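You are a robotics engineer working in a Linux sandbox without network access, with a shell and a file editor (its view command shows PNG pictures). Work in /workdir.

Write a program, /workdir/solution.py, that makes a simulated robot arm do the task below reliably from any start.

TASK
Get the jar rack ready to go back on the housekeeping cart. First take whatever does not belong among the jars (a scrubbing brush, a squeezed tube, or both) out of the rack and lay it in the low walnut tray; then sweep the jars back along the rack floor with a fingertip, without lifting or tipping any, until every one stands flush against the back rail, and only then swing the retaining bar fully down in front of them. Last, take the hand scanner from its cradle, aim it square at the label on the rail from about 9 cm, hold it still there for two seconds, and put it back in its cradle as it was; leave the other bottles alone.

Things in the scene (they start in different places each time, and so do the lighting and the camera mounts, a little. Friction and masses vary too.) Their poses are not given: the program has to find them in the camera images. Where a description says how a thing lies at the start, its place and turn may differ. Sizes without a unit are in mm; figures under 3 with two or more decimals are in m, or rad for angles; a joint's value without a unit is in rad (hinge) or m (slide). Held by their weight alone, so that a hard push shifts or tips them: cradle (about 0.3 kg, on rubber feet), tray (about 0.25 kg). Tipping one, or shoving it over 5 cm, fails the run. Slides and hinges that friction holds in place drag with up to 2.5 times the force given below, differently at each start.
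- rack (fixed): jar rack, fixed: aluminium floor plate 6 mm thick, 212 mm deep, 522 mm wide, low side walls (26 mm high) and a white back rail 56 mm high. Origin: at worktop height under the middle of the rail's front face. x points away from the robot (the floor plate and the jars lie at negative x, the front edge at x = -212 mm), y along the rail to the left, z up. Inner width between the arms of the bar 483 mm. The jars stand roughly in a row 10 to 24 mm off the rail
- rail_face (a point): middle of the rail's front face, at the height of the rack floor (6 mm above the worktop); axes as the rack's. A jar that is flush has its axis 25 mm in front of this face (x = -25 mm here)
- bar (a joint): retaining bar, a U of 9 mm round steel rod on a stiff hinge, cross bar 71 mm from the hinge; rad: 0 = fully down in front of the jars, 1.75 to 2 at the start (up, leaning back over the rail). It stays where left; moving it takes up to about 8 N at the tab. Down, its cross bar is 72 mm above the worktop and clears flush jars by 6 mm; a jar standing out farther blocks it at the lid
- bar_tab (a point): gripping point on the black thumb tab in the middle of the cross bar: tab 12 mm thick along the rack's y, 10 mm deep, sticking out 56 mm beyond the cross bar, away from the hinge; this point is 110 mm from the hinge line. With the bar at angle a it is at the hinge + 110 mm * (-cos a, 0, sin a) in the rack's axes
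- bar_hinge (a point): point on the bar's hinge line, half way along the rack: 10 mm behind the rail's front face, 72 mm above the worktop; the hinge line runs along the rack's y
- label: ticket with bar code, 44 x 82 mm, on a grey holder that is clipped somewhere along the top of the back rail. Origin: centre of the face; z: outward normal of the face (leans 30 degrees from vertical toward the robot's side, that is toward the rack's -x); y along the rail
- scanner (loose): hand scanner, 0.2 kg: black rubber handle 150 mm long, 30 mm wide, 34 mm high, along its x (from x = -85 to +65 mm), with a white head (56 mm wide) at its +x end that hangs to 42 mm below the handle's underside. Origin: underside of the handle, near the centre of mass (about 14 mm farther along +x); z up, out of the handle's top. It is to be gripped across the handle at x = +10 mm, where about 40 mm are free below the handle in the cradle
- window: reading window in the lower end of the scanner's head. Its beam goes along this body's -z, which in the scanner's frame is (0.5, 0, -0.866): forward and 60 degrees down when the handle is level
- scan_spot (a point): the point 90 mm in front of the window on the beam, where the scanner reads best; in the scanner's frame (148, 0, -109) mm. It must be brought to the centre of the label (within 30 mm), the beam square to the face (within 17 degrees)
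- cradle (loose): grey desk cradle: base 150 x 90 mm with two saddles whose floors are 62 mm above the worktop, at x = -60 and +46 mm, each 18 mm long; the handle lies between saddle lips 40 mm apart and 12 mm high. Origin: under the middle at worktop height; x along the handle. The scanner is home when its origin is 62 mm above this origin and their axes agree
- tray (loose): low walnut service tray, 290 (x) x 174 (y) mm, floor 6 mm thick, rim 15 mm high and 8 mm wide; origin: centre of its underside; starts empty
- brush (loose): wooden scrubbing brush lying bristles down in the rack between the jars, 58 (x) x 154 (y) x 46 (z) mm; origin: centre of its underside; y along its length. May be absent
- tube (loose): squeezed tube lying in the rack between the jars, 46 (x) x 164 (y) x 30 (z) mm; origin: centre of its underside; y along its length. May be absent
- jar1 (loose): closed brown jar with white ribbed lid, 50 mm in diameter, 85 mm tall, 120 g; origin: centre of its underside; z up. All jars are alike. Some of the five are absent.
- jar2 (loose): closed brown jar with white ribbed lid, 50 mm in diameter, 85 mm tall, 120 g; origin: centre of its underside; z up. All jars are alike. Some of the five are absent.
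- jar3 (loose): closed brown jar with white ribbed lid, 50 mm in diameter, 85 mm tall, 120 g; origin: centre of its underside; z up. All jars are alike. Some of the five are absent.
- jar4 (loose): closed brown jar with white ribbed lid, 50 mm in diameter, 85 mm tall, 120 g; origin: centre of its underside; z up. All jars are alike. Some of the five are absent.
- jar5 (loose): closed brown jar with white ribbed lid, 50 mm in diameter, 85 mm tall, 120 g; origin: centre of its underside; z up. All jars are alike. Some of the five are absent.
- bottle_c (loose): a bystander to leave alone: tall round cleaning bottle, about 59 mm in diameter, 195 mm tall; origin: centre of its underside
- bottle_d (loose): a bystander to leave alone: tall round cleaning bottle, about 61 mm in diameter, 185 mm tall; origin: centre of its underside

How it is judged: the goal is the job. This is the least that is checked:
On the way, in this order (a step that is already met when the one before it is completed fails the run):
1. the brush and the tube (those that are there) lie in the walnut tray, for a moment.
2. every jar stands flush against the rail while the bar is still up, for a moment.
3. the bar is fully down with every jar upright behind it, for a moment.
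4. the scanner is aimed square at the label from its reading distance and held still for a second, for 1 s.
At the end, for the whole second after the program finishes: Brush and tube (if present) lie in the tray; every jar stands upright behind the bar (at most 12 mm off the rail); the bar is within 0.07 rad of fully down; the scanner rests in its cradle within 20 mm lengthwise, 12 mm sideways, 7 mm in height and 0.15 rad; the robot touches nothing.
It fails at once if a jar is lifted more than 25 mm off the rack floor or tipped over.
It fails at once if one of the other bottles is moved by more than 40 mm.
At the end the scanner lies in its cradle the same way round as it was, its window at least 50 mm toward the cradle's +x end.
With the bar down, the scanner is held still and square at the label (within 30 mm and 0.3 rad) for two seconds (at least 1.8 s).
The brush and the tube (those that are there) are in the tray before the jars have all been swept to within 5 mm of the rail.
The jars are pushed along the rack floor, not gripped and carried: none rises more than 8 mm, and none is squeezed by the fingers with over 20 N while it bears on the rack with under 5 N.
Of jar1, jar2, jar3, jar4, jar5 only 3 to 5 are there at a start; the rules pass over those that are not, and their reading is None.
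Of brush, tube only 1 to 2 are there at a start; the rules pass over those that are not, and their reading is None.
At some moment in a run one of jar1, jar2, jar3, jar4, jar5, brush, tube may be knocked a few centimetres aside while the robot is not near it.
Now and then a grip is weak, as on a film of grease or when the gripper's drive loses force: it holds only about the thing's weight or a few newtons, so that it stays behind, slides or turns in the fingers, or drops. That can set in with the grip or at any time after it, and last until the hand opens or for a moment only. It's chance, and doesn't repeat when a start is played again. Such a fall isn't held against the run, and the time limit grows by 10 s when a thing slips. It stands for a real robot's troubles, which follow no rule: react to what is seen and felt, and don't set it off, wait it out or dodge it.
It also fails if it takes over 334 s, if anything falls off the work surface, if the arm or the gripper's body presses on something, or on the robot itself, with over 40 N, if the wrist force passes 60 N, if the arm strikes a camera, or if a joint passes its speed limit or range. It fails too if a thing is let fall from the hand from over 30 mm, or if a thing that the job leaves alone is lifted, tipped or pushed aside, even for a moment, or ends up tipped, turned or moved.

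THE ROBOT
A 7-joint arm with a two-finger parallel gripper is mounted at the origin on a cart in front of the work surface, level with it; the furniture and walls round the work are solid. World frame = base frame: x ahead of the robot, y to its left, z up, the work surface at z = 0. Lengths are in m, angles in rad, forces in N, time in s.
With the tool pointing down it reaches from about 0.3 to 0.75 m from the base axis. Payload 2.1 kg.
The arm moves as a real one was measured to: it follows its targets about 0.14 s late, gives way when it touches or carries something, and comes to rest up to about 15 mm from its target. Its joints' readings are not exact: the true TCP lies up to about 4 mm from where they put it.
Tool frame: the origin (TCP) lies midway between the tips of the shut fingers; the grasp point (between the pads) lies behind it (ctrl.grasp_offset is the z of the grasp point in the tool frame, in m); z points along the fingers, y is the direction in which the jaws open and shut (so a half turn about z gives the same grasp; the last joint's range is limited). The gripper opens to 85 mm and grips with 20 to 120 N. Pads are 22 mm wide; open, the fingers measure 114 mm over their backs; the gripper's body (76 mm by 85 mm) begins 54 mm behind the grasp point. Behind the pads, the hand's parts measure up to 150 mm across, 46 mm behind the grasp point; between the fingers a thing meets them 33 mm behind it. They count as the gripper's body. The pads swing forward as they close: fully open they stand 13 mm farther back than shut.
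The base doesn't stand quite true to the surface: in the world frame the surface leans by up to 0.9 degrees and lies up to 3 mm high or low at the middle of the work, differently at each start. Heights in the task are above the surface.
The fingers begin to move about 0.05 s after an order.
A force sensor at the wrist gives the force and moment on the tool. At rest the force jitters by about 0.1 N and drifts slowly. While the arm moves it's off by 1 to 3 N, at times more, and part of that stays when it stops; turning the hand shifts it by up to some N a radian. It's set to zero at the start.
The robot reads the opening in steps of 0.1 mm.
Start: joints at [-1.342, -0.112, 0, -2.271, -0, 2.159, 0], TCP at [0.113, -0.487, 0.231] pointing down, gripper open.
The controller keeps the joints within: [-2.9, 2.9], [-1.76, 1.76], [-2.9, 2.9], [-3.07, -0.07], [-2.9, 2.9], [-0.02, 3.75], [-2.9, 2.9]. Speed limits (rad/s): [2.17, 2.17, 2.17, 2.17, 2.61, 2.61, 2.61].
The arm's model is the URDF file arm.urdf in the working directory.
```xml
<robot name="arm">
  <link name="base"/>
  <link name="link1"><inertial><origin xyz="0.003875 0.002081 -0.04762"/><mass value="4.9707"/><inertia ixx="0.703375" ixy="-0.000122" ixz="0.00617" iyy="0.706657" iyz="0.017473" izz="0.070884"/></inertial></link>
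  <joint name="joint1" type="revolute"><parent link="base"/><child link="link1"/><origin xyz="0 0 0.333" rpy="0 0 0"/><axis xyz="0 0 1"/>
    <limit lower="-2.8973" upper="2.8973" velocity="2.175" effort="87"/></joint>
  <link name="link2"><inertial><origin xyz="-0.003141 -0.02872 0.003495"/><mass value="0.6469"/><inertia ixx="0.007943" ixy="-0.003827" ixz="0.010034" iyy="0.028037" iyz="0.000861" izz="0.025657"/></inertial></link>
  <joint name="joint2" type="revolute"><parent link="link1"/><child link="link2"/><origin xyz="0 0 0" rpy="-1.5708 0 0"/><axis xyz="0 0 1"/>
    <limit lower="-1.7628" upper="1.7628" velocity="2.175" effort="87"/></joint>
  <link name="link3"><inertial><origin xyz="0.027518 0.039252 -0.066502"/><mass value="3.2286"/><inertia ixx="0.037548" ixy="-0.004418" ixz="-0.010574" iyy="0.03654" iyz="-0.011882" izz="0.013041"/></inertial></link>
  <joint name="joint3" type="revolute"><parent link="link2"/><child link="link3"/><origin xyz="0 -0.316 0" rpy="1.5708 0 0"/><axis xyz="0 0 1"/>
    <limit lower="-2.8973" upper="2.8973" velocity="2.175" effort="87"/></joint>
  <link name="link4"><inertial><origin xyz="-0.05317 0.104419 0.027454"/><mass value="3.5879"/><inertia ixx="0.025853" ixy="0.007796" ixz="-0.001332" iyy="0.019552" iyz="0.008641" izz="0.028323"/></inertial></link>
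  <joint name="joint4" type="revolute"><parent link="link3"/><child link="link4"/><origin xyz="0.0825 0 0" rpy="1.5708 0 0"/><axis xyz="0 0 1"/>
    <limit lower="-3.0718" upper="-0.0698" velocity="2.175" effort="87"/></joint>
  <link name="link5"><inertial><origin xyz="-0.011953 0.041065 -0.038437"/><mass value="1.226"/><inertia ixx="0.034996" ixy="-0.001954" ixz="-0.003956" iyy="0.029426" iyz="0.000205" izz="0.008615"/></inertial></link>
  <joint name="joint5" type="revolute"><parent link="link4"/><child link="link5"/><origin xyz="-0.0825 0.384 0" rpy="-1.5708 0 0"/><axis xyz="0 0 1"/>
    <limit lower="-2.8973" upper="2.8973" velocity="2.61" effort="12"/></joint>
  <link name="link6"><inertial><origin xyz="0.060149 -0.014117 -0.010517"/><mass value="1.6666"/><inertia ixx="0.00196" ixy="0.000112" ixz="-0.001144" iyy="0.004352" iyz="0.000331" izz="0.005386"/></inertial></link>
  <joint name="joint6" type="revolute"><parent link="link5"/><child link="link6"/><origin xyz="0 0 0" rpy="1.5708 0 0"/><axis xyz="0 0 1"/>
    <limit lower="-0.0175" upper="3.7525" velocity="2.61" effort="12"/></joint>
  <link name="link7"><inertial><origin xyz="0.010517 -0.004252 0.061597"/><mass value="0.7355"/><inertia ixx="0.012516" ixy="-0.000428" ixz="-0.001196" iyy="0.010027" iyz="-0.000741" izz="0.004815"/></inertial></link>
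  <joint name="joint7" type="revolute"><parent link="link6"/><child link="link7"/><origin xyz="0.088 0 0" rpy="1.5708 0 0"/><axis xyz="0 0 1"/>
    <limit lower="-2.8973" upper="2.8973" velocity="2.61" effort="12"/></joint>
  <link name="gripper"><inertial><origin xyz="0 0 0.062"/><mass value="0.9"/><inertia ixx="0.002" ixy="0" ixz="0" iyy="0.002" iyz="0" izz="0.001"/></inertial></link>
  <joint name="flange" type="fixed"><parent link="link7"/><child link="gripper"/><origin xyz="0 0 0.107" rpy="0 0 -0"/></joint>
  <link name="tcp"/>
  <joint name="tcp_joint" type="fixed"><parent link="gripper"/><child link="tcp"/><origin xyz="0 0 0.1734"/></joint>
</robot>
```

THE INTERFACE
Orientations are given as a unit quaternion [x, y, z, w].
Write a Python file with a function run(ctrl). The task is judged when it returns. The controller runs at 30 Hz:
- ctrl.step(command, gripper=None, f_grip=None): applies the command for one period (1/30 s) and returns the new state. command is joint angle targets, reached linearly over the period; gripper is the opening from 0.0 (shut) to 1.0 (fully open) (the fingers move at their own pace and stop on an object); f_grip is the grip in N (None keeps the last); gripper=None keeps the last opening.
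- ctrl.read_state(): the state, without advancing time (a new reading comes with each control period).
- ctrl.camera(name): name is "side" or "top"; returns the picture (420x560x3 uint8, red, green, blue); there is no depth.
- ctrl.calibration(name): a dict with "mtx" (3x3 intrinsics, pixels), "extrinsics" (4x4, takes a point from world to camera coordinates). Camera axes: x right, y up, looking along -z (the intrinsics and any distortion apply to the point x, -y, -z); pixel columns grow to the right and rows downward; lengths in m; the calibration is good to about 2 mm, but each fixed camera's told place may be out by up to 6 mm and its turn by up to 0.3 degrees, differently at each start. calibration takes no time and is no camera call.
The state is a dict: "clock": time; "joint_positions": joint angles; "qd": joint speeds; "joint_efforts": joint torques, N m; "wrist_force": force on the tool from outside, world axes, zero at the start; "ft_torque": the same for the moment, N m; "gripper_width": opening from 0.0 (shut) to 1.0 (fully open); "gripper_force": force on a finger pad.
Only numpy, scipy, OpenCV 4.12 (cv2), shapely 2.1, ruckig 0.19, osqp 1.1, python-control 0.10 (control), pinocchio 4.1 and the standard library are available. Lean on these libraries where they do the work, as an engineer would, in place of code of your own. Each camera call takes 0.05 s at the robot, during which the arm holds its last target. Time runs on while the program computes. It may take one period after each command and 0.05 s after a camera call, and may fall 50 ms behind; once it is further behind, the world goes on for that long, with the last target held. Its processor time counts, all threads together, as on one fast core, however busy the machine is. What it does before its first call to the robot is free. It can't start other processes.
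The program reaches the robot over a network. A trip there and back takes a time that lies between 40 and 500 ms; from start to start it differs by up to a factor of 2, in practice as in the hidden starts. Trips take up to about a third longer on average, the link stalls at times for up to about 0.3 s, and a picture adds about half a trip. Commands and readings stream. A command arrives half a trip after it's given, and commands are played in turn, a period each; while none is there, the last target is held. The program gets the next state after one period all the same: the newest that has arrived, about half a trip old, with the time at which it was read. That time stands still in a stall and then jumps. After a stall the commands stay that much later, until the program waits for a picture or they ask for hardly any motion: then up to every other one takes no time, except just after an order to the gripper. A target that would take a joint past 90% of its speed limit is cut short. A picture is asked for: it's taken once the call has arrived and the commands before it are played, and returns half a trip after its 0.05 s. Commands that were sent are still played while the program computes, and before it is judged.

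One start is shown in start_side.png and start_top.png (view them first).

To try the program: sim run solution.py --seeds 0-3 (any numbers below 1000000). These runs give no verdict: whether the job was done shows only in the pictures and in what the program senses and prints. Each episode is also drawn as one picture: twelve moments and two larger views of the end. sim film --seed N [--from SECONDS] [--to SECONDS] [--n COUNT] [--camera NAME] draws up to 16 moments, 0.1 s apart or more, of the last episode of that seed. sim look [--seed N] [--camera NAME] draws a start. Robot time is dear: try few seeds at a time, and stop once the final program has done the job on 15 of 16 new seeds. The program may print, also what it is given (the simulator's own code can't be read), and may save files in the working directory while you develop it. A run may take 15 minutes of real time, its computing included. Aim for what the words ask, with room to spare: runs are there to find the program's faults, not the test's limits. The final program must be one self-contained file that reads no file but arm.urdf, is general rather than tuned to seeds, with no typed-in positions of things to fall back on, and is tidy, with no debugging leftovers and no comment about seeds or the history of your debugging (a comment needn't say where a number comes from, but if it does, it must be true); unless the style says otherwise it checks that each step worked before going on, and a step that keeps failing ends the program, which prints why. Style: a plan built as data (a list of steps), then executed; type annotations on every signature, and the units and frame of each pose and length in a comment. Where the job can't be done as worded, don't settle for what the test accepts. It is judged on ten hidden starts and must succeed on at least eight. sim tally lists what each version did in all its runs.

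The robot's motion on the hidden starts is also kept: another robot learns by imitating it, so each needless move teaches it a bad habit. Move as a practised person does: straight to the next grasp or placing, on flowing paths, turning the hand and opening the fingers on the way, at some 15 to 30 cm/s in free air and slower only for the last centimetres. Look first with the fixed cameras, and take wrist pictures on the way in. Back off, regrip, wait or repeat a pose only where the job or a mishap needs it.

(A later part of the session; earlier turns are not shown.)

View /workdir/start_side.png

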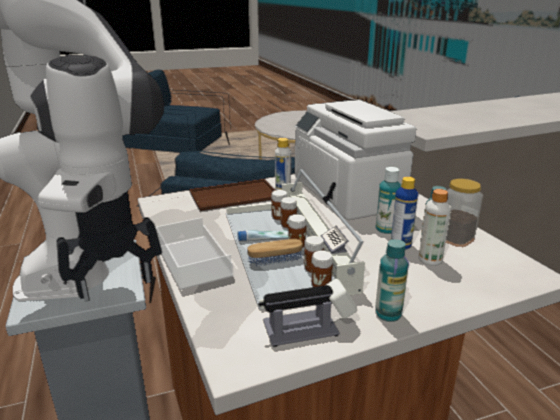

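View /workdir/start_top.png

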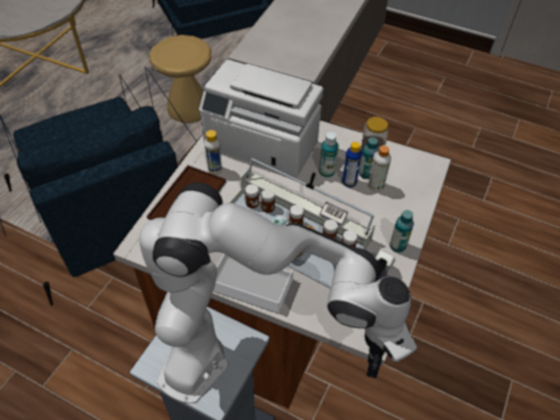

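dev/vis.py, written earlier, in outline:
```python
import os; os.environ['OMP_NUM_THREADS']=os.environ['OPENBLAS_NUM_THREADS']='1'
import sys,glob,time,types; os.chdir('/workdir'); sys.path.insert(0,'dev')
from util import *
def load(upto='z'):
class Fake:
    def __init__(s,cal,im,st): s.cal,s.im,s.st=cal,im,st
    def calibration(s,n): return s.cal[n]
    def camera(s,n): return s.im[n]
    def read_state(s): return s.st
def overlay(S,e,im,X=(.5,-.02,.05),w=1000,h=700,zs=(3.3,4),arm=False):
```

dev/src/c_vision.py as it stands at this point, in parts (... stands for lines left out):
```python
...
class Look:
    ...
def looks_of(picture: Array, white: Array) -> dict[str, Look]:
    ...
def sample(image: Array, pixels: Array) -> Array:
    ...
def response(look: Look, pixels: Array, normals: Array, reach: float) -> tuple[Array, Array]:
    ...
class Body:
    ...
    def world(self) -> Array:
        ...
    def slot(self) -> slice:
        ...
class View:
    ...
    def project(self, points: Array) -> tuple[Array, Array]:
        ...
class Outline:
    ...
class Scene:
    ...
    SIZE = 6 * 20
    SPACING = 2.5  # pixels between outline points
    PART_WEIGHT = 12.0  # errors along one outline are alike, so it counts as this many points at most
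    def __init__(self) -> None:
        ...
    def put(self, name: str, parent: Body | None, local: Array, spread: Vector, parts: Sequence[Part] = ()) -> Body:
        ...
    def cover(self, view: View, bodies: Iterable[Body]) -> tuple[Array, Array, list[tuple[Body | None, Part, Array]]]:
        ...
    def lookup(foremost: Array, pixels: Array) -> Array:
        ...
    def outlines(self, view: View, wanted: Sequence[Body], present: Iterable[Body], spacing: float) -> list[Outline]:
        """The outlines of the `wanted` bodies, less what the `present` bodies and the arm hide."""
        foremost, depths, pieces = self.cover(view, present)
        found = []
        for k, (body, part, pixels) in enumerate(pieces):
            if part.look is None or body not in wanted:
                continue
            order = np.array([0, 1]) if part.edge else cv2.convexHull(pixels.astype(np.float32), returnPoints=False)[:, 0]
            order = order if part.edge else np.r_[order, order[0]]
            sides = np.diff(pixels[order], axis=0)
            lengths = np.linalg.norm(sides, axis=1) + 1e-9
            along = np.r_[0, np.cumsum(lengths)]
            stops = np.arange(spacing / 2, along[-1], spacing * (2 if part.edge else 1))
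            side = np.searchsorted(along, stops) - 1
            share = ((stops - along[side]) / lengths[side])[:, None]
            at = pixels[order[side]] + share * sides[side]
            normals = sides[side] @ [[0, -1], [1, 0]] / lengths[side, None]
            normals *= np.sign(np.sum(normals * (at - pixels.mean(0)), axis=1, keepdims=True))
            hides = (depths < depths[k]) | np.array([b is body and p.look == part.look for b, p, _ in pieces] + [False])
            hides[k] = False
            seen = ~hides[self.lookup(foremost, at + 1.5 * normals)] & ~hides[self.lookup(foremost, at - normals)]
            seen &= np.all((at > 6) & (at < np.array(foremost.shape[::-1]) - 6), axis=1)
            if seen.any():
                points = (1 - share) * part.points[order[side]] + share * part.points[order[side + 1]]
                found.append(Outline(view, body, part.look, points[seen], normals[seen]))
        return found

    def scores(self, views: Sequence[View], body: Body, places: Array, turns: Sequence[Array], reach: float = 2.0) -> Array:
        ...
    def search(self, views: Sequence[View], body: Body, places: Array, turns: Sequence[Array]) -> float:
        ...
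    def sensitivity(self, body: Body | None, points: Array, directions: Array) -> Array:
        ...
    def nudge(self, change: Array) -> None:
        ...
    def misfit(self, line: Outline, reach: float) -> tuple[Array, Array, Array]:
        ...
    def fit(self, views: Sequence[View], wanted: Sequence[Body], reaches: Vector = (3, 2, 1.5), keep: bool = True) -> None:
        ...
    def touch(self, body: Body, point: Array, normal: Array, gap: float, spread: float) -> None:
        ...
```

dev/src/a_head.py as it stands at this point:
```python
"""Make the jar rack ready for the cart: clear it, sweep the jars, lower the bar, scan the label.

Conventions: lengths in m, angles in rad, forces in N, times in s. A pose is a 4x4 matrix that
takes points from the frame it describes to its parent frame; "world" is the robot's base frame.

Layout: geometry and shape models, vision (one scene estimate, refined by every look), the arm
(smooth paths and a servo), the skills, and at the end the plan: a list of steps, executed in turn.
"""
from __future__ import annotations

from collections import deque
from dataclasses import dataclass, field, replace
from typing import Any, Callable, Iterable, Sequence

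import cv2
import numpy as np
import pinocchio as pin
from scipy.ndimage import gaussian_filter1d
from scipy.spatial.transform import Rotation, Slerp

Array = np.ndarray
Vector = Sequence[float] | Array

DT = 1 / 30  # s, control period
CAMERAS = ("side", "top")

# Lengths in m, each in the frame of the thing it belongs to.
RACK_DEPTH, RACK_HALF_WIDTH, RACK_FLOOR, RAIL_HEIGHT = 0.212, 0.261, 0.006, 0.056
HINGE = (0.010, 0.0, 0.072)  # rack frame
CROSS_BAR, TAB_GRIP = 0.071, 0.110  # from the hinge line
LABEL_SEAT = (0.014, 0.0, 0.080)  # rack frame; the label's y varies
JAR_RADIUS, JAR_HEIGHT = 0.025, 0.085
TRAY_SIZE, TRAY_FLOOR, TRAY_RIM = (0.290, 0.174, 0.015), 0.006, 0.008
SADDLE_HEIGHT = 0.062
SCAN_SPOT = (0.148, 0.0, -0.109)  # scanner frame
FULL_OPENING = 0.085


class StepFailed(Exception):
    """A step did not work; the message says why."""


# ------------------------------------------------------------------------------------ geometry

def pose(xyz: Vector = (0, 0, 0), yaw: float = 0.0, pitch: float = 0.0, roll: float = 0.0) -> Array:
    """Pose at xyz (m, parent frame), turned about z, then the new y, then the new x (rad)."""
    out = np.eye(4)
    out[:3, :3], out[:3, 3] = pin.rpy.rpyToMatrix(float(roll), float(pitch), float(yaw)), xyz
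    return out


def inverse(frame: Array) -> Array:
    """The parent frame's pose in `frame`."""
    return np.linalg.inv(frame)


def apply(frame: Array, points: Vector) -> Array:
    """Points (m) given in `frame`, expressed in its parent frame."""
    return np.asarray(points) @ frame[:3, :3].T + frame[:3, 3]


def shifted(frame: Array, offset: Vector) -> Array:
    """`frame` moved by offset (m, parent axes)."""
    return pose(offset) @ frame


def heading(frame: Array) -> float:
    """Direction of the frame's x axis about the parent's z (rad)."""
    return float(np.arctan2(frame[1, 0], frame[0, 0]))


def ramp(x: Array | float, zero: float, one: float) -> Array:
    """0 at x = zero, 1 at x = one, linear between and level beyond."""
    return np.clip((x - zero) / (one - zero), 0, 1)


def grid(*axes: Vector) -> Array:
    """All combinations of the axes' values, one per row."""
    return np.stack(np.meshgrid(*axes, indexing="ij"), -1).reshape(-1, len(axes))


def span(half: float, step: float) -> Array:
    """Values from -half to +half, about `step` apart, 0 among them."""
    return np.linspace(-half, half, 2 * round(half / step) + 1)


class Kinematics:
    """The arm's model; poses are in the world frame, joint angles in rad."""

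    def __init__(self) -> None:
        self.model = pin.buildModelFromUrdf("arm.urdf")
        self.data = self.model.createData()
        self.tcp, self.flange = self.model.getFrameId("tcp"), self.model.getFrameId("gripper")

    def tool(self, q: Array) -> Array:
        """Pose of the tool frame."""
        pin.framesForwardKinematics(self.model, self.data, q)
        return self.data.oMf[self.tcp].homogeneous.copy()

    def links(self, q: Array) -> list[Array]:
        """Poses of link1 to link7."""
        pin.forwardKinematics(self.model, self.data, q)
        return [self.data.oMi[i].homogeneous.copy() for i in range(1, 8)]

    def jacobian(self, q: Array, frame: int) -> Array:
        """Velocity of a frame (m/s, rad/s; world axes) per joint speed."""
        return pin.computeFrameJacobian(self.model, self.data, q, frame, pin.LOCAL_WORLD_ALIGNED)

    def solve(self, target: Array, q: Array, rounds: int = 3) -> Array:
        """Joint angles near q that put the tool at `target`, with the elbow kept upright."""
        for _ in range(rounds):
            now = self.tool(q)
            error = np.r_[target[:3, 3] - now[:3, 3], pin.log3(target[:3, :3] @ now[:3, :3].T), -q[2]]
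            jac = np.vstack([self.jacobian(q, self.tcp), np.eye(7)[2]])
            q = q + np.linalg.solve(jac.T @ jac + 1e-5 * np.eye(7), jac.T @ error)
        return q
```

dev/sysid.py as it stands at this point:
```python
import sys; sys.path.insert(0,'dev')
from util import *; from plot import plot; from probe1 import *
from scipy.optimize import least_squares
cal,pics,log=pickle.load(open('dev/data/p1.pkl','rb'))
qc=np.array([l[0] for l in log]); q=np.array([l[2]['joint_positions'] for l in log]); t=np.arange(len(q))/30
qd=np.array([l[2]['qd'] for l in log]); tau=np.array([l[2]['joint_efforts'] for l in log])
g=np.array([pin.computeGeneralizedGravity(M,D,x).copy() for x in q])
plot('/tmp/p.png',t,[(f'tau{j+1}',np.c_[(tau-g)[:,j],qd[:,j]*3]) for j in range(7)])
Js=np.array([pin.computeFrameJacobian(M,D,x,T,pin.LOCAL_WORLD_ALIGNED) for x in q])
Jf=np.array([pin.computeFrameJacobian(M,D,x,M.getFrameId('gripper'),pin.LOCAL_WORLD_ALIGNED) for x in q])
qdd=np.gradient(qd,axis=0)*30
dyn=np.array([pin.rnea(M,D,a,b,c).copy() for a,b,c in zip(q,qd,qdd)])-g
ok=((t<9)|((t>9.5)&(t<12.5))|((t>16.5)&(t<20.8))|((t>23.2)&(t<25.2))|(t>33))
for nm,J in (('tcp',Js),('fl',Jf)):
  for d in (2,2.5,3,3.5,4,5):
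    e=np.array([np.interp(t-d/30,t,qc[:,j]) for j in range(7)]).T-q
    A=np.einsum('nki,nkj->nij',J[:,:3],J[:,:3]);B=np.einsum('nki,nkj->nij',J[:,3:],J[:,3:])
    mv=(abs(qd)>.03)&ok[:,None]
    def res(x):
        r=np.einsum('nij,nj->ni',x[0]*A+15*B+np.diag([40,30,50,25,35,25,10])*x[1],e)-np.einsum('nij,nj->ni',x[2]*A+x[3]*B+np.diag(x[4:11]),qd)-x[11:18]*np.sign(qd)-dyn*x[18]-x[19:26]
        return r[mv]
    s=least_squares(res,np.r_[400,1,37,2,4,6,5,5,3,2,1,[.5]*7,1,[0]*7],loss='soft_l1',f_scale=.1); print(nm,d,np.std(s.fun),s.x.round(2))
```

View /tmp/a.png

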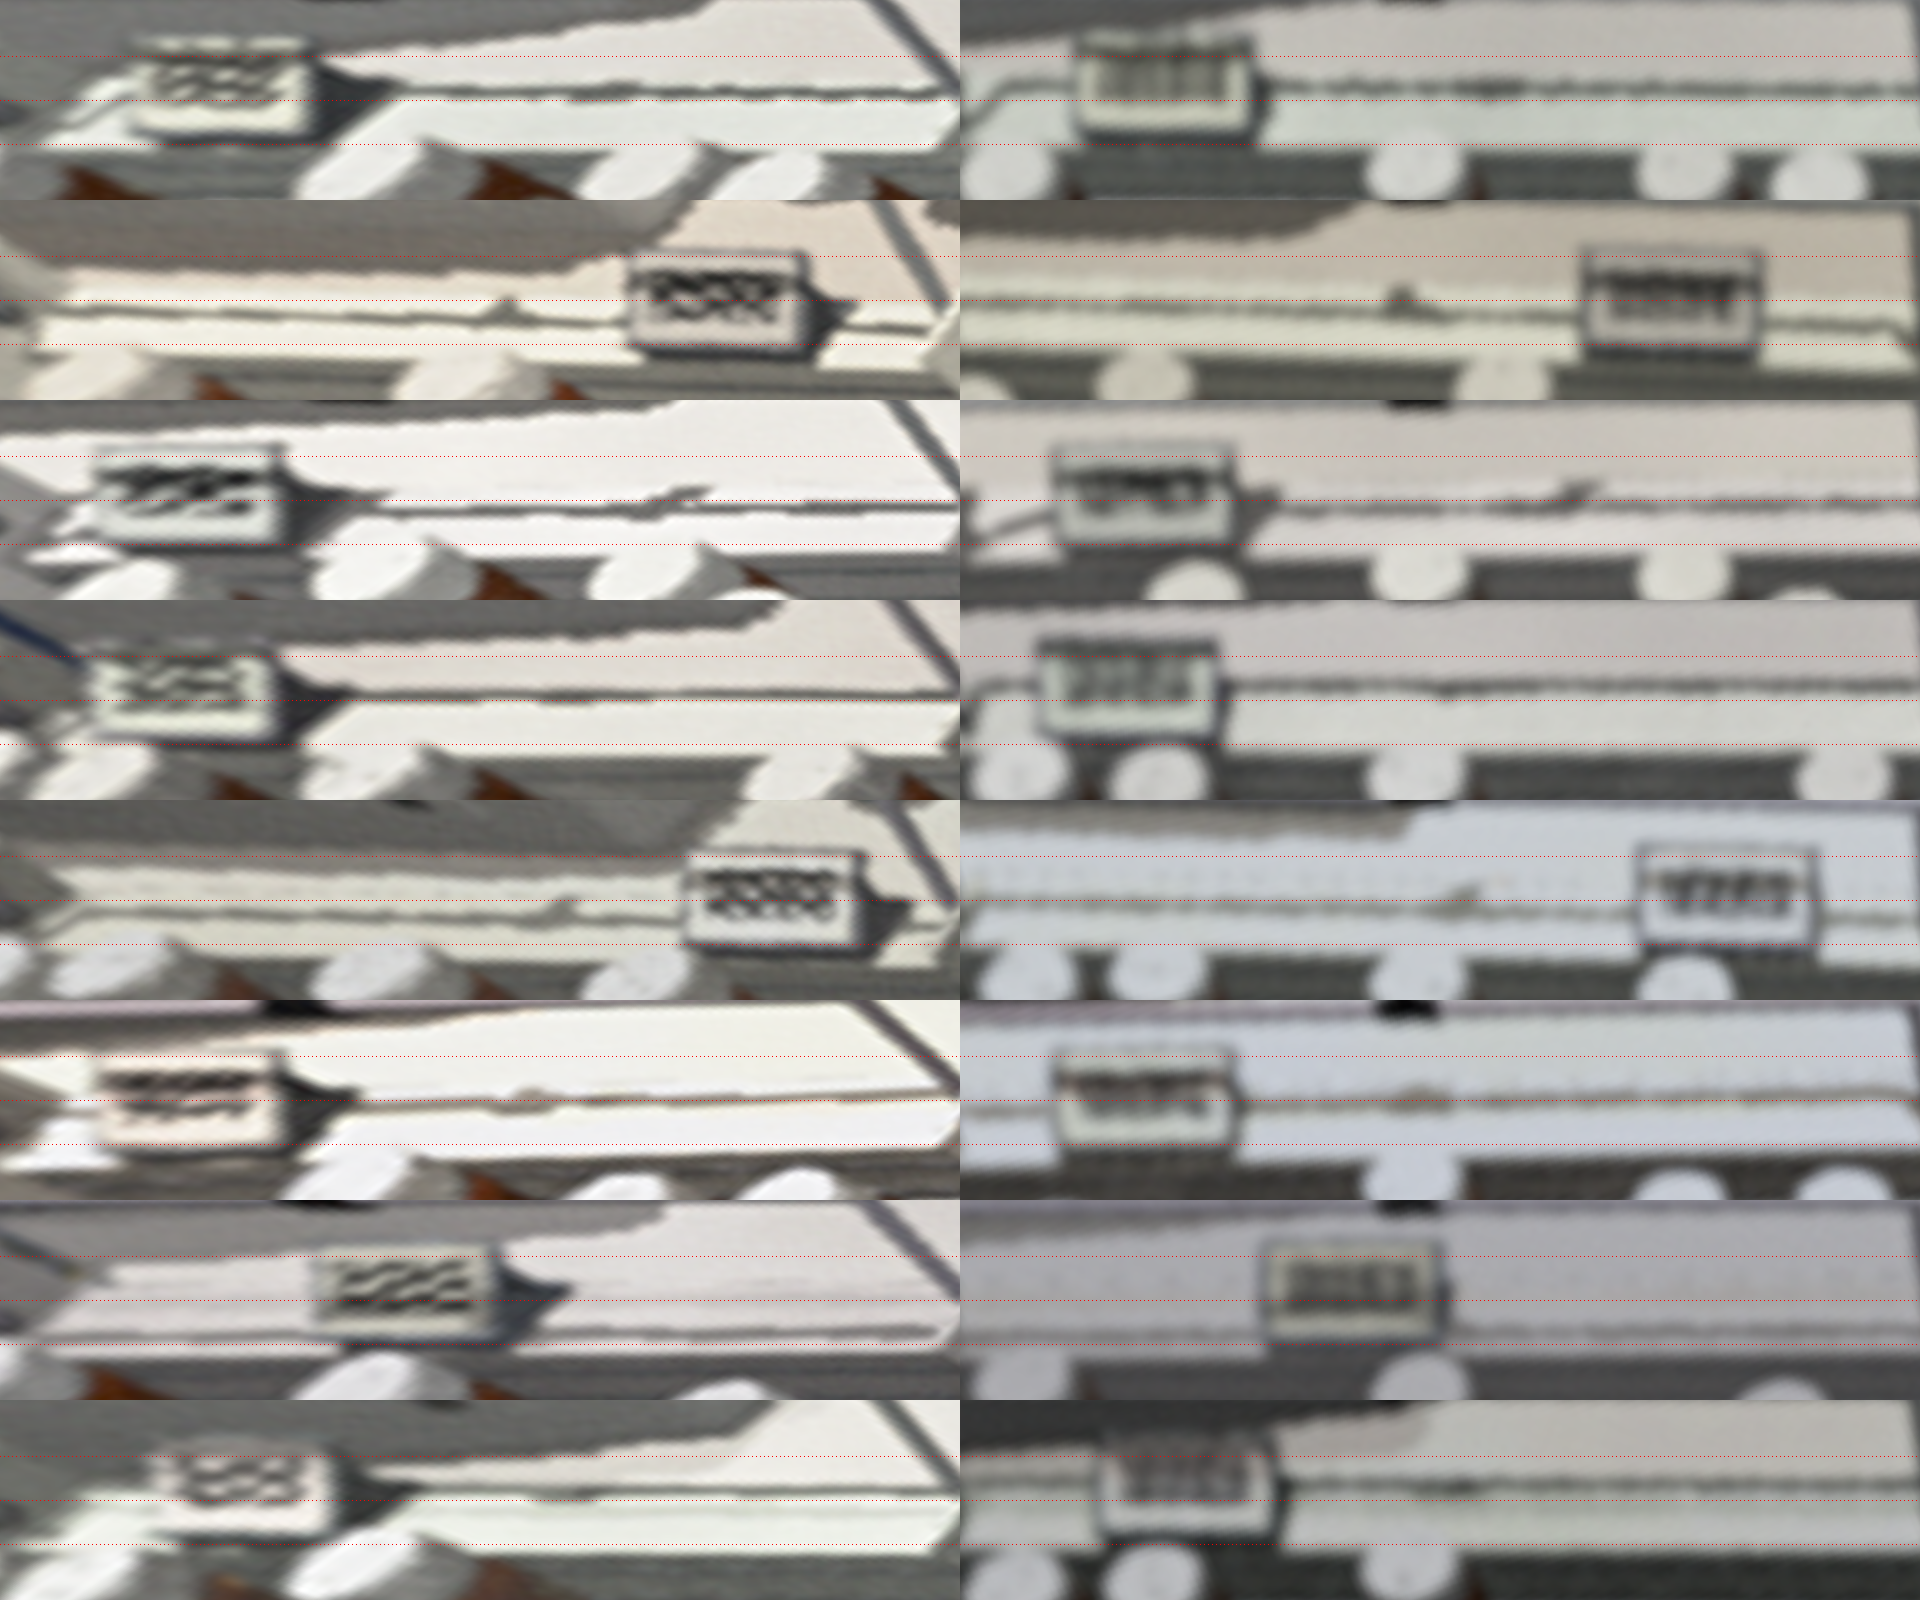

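```bash
cd /workdir/dev; python - <<'E'
p='src/c_vision.py'; s=open(p).read()
s=s.replace("stops = np.arange(spacing / 2, along[-1], spacing * (2 if part.edge else 1))","stops = np.arange(spacing / 2, along[-1], max(spacing, along[-1] / (40 if part.edge else 80)))")
open(p,'w').write(s)
p='src/a_head.py'; s=open(p).read(); s=s.replace("(0.014, 0.0, 0.080)","(0.017, 0.0, 0.082)"); open(p,'w').write(s)
p='src/b_shapes.py'; s=open(p).read()
a=s.index('    "label"'); b=s.index('    "jar"')
s=s[:a]+'''    "label": [Part(box((-0.024, 0.024), (-0.04, 0.04), (-0.002, -0.002))),
              Part(box((-0.011, 0.013), (-0.031, 0.031), (0, 0)), "dark"),
              *(Part(np.array([(-0.02, y, 0), (0.02, y, 0), (0, 0, 0)]), "line", True) for y in (-0.044, 0.044))],
'''+s[b:]
open(p,'w').write(s)
E
cat > zoom.py <<'E'
from vis import *
S=load('d'); K=S.Kinematics()
cal,pics,log=pickle.load(open('dev/data/p1.pkl','rb'))
f=Fake(cal,pics[-2][1],pics[-2][2]); e=S.Eyes(f,K); e.survey(); print(e.log,desc(S,e)); im=f.im
save('/tmp/v0.png',np.vstack([overlay(S,e,im,e[n].world[:3,3]+(0,0,z),1000,h,zs) for n,z,h,zs in (('scanner',-.02,650,(8,11)),('tube',.02,450,(11,11)),('rack',.06,800,(6,6)))]))
rows=[]
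for k in (0,1,2,3,4,5,6,7):
    f.im,f.st=pics[k][1:]; e.capture(); e.scene.fit(e.views,[e['hand']],(4,3,2))
    print(k,(e['hand'].local[:3,3]-K.tool(f.st['joint_positions'])[:3,3])*1e3)
    rows.append(overlay(S,e,f.im,S.apply(e['hand'].world,(0,0,-.07)),500,500,(4.3,6.5)))
save('/tmp/v1.png',np.hstack([np.vstack(rows[:4]),np.vstack(rows[4:])]))
E
python zoom.py
```

View /tmp/v0.png

View /tmp/v1.png

```text
[('rack', np.float32(1.19)), ('rack', np.float32(0.8)), ('rack', np.float32(0.58)), ('bar', 0.62), ('label', 0.33), ('brush', 0.91), ('jar', 0.61), ('jar', 0.57), ('jar', 0.53), ('jar', 0.47), ('jar', 0.43), ('tube', 0.8), ('tray', 0.41), ('scanner', 0.53)] rack(643,-51,-0.09) brush(-126,69,0.02) tube(-124,-64,0.00) tray(450,399,-0.05) cradle(423,-374,-0.10) jars (-48,-198) (-37,-130) (-38,1) (-90,136) (-44,201) label[ 18. 138.  82.] bar 1.91
0 [-0.8542 -0.1768 -0.2699]
1 [ 0.8391 -0.1434  0.4649]
2 [ 0.18   -0.0168  0.2946]
3 [-0.1564 -0.6989 -0.0092]
4 [ 0.524  -0.1828 -1.2196]
5 [ 0.4124 -0.3469 -1.275 ]
6 [ 0.4141 -0.9231 -0.9281]
7 [0.4945 0.2455 0.6775]
```

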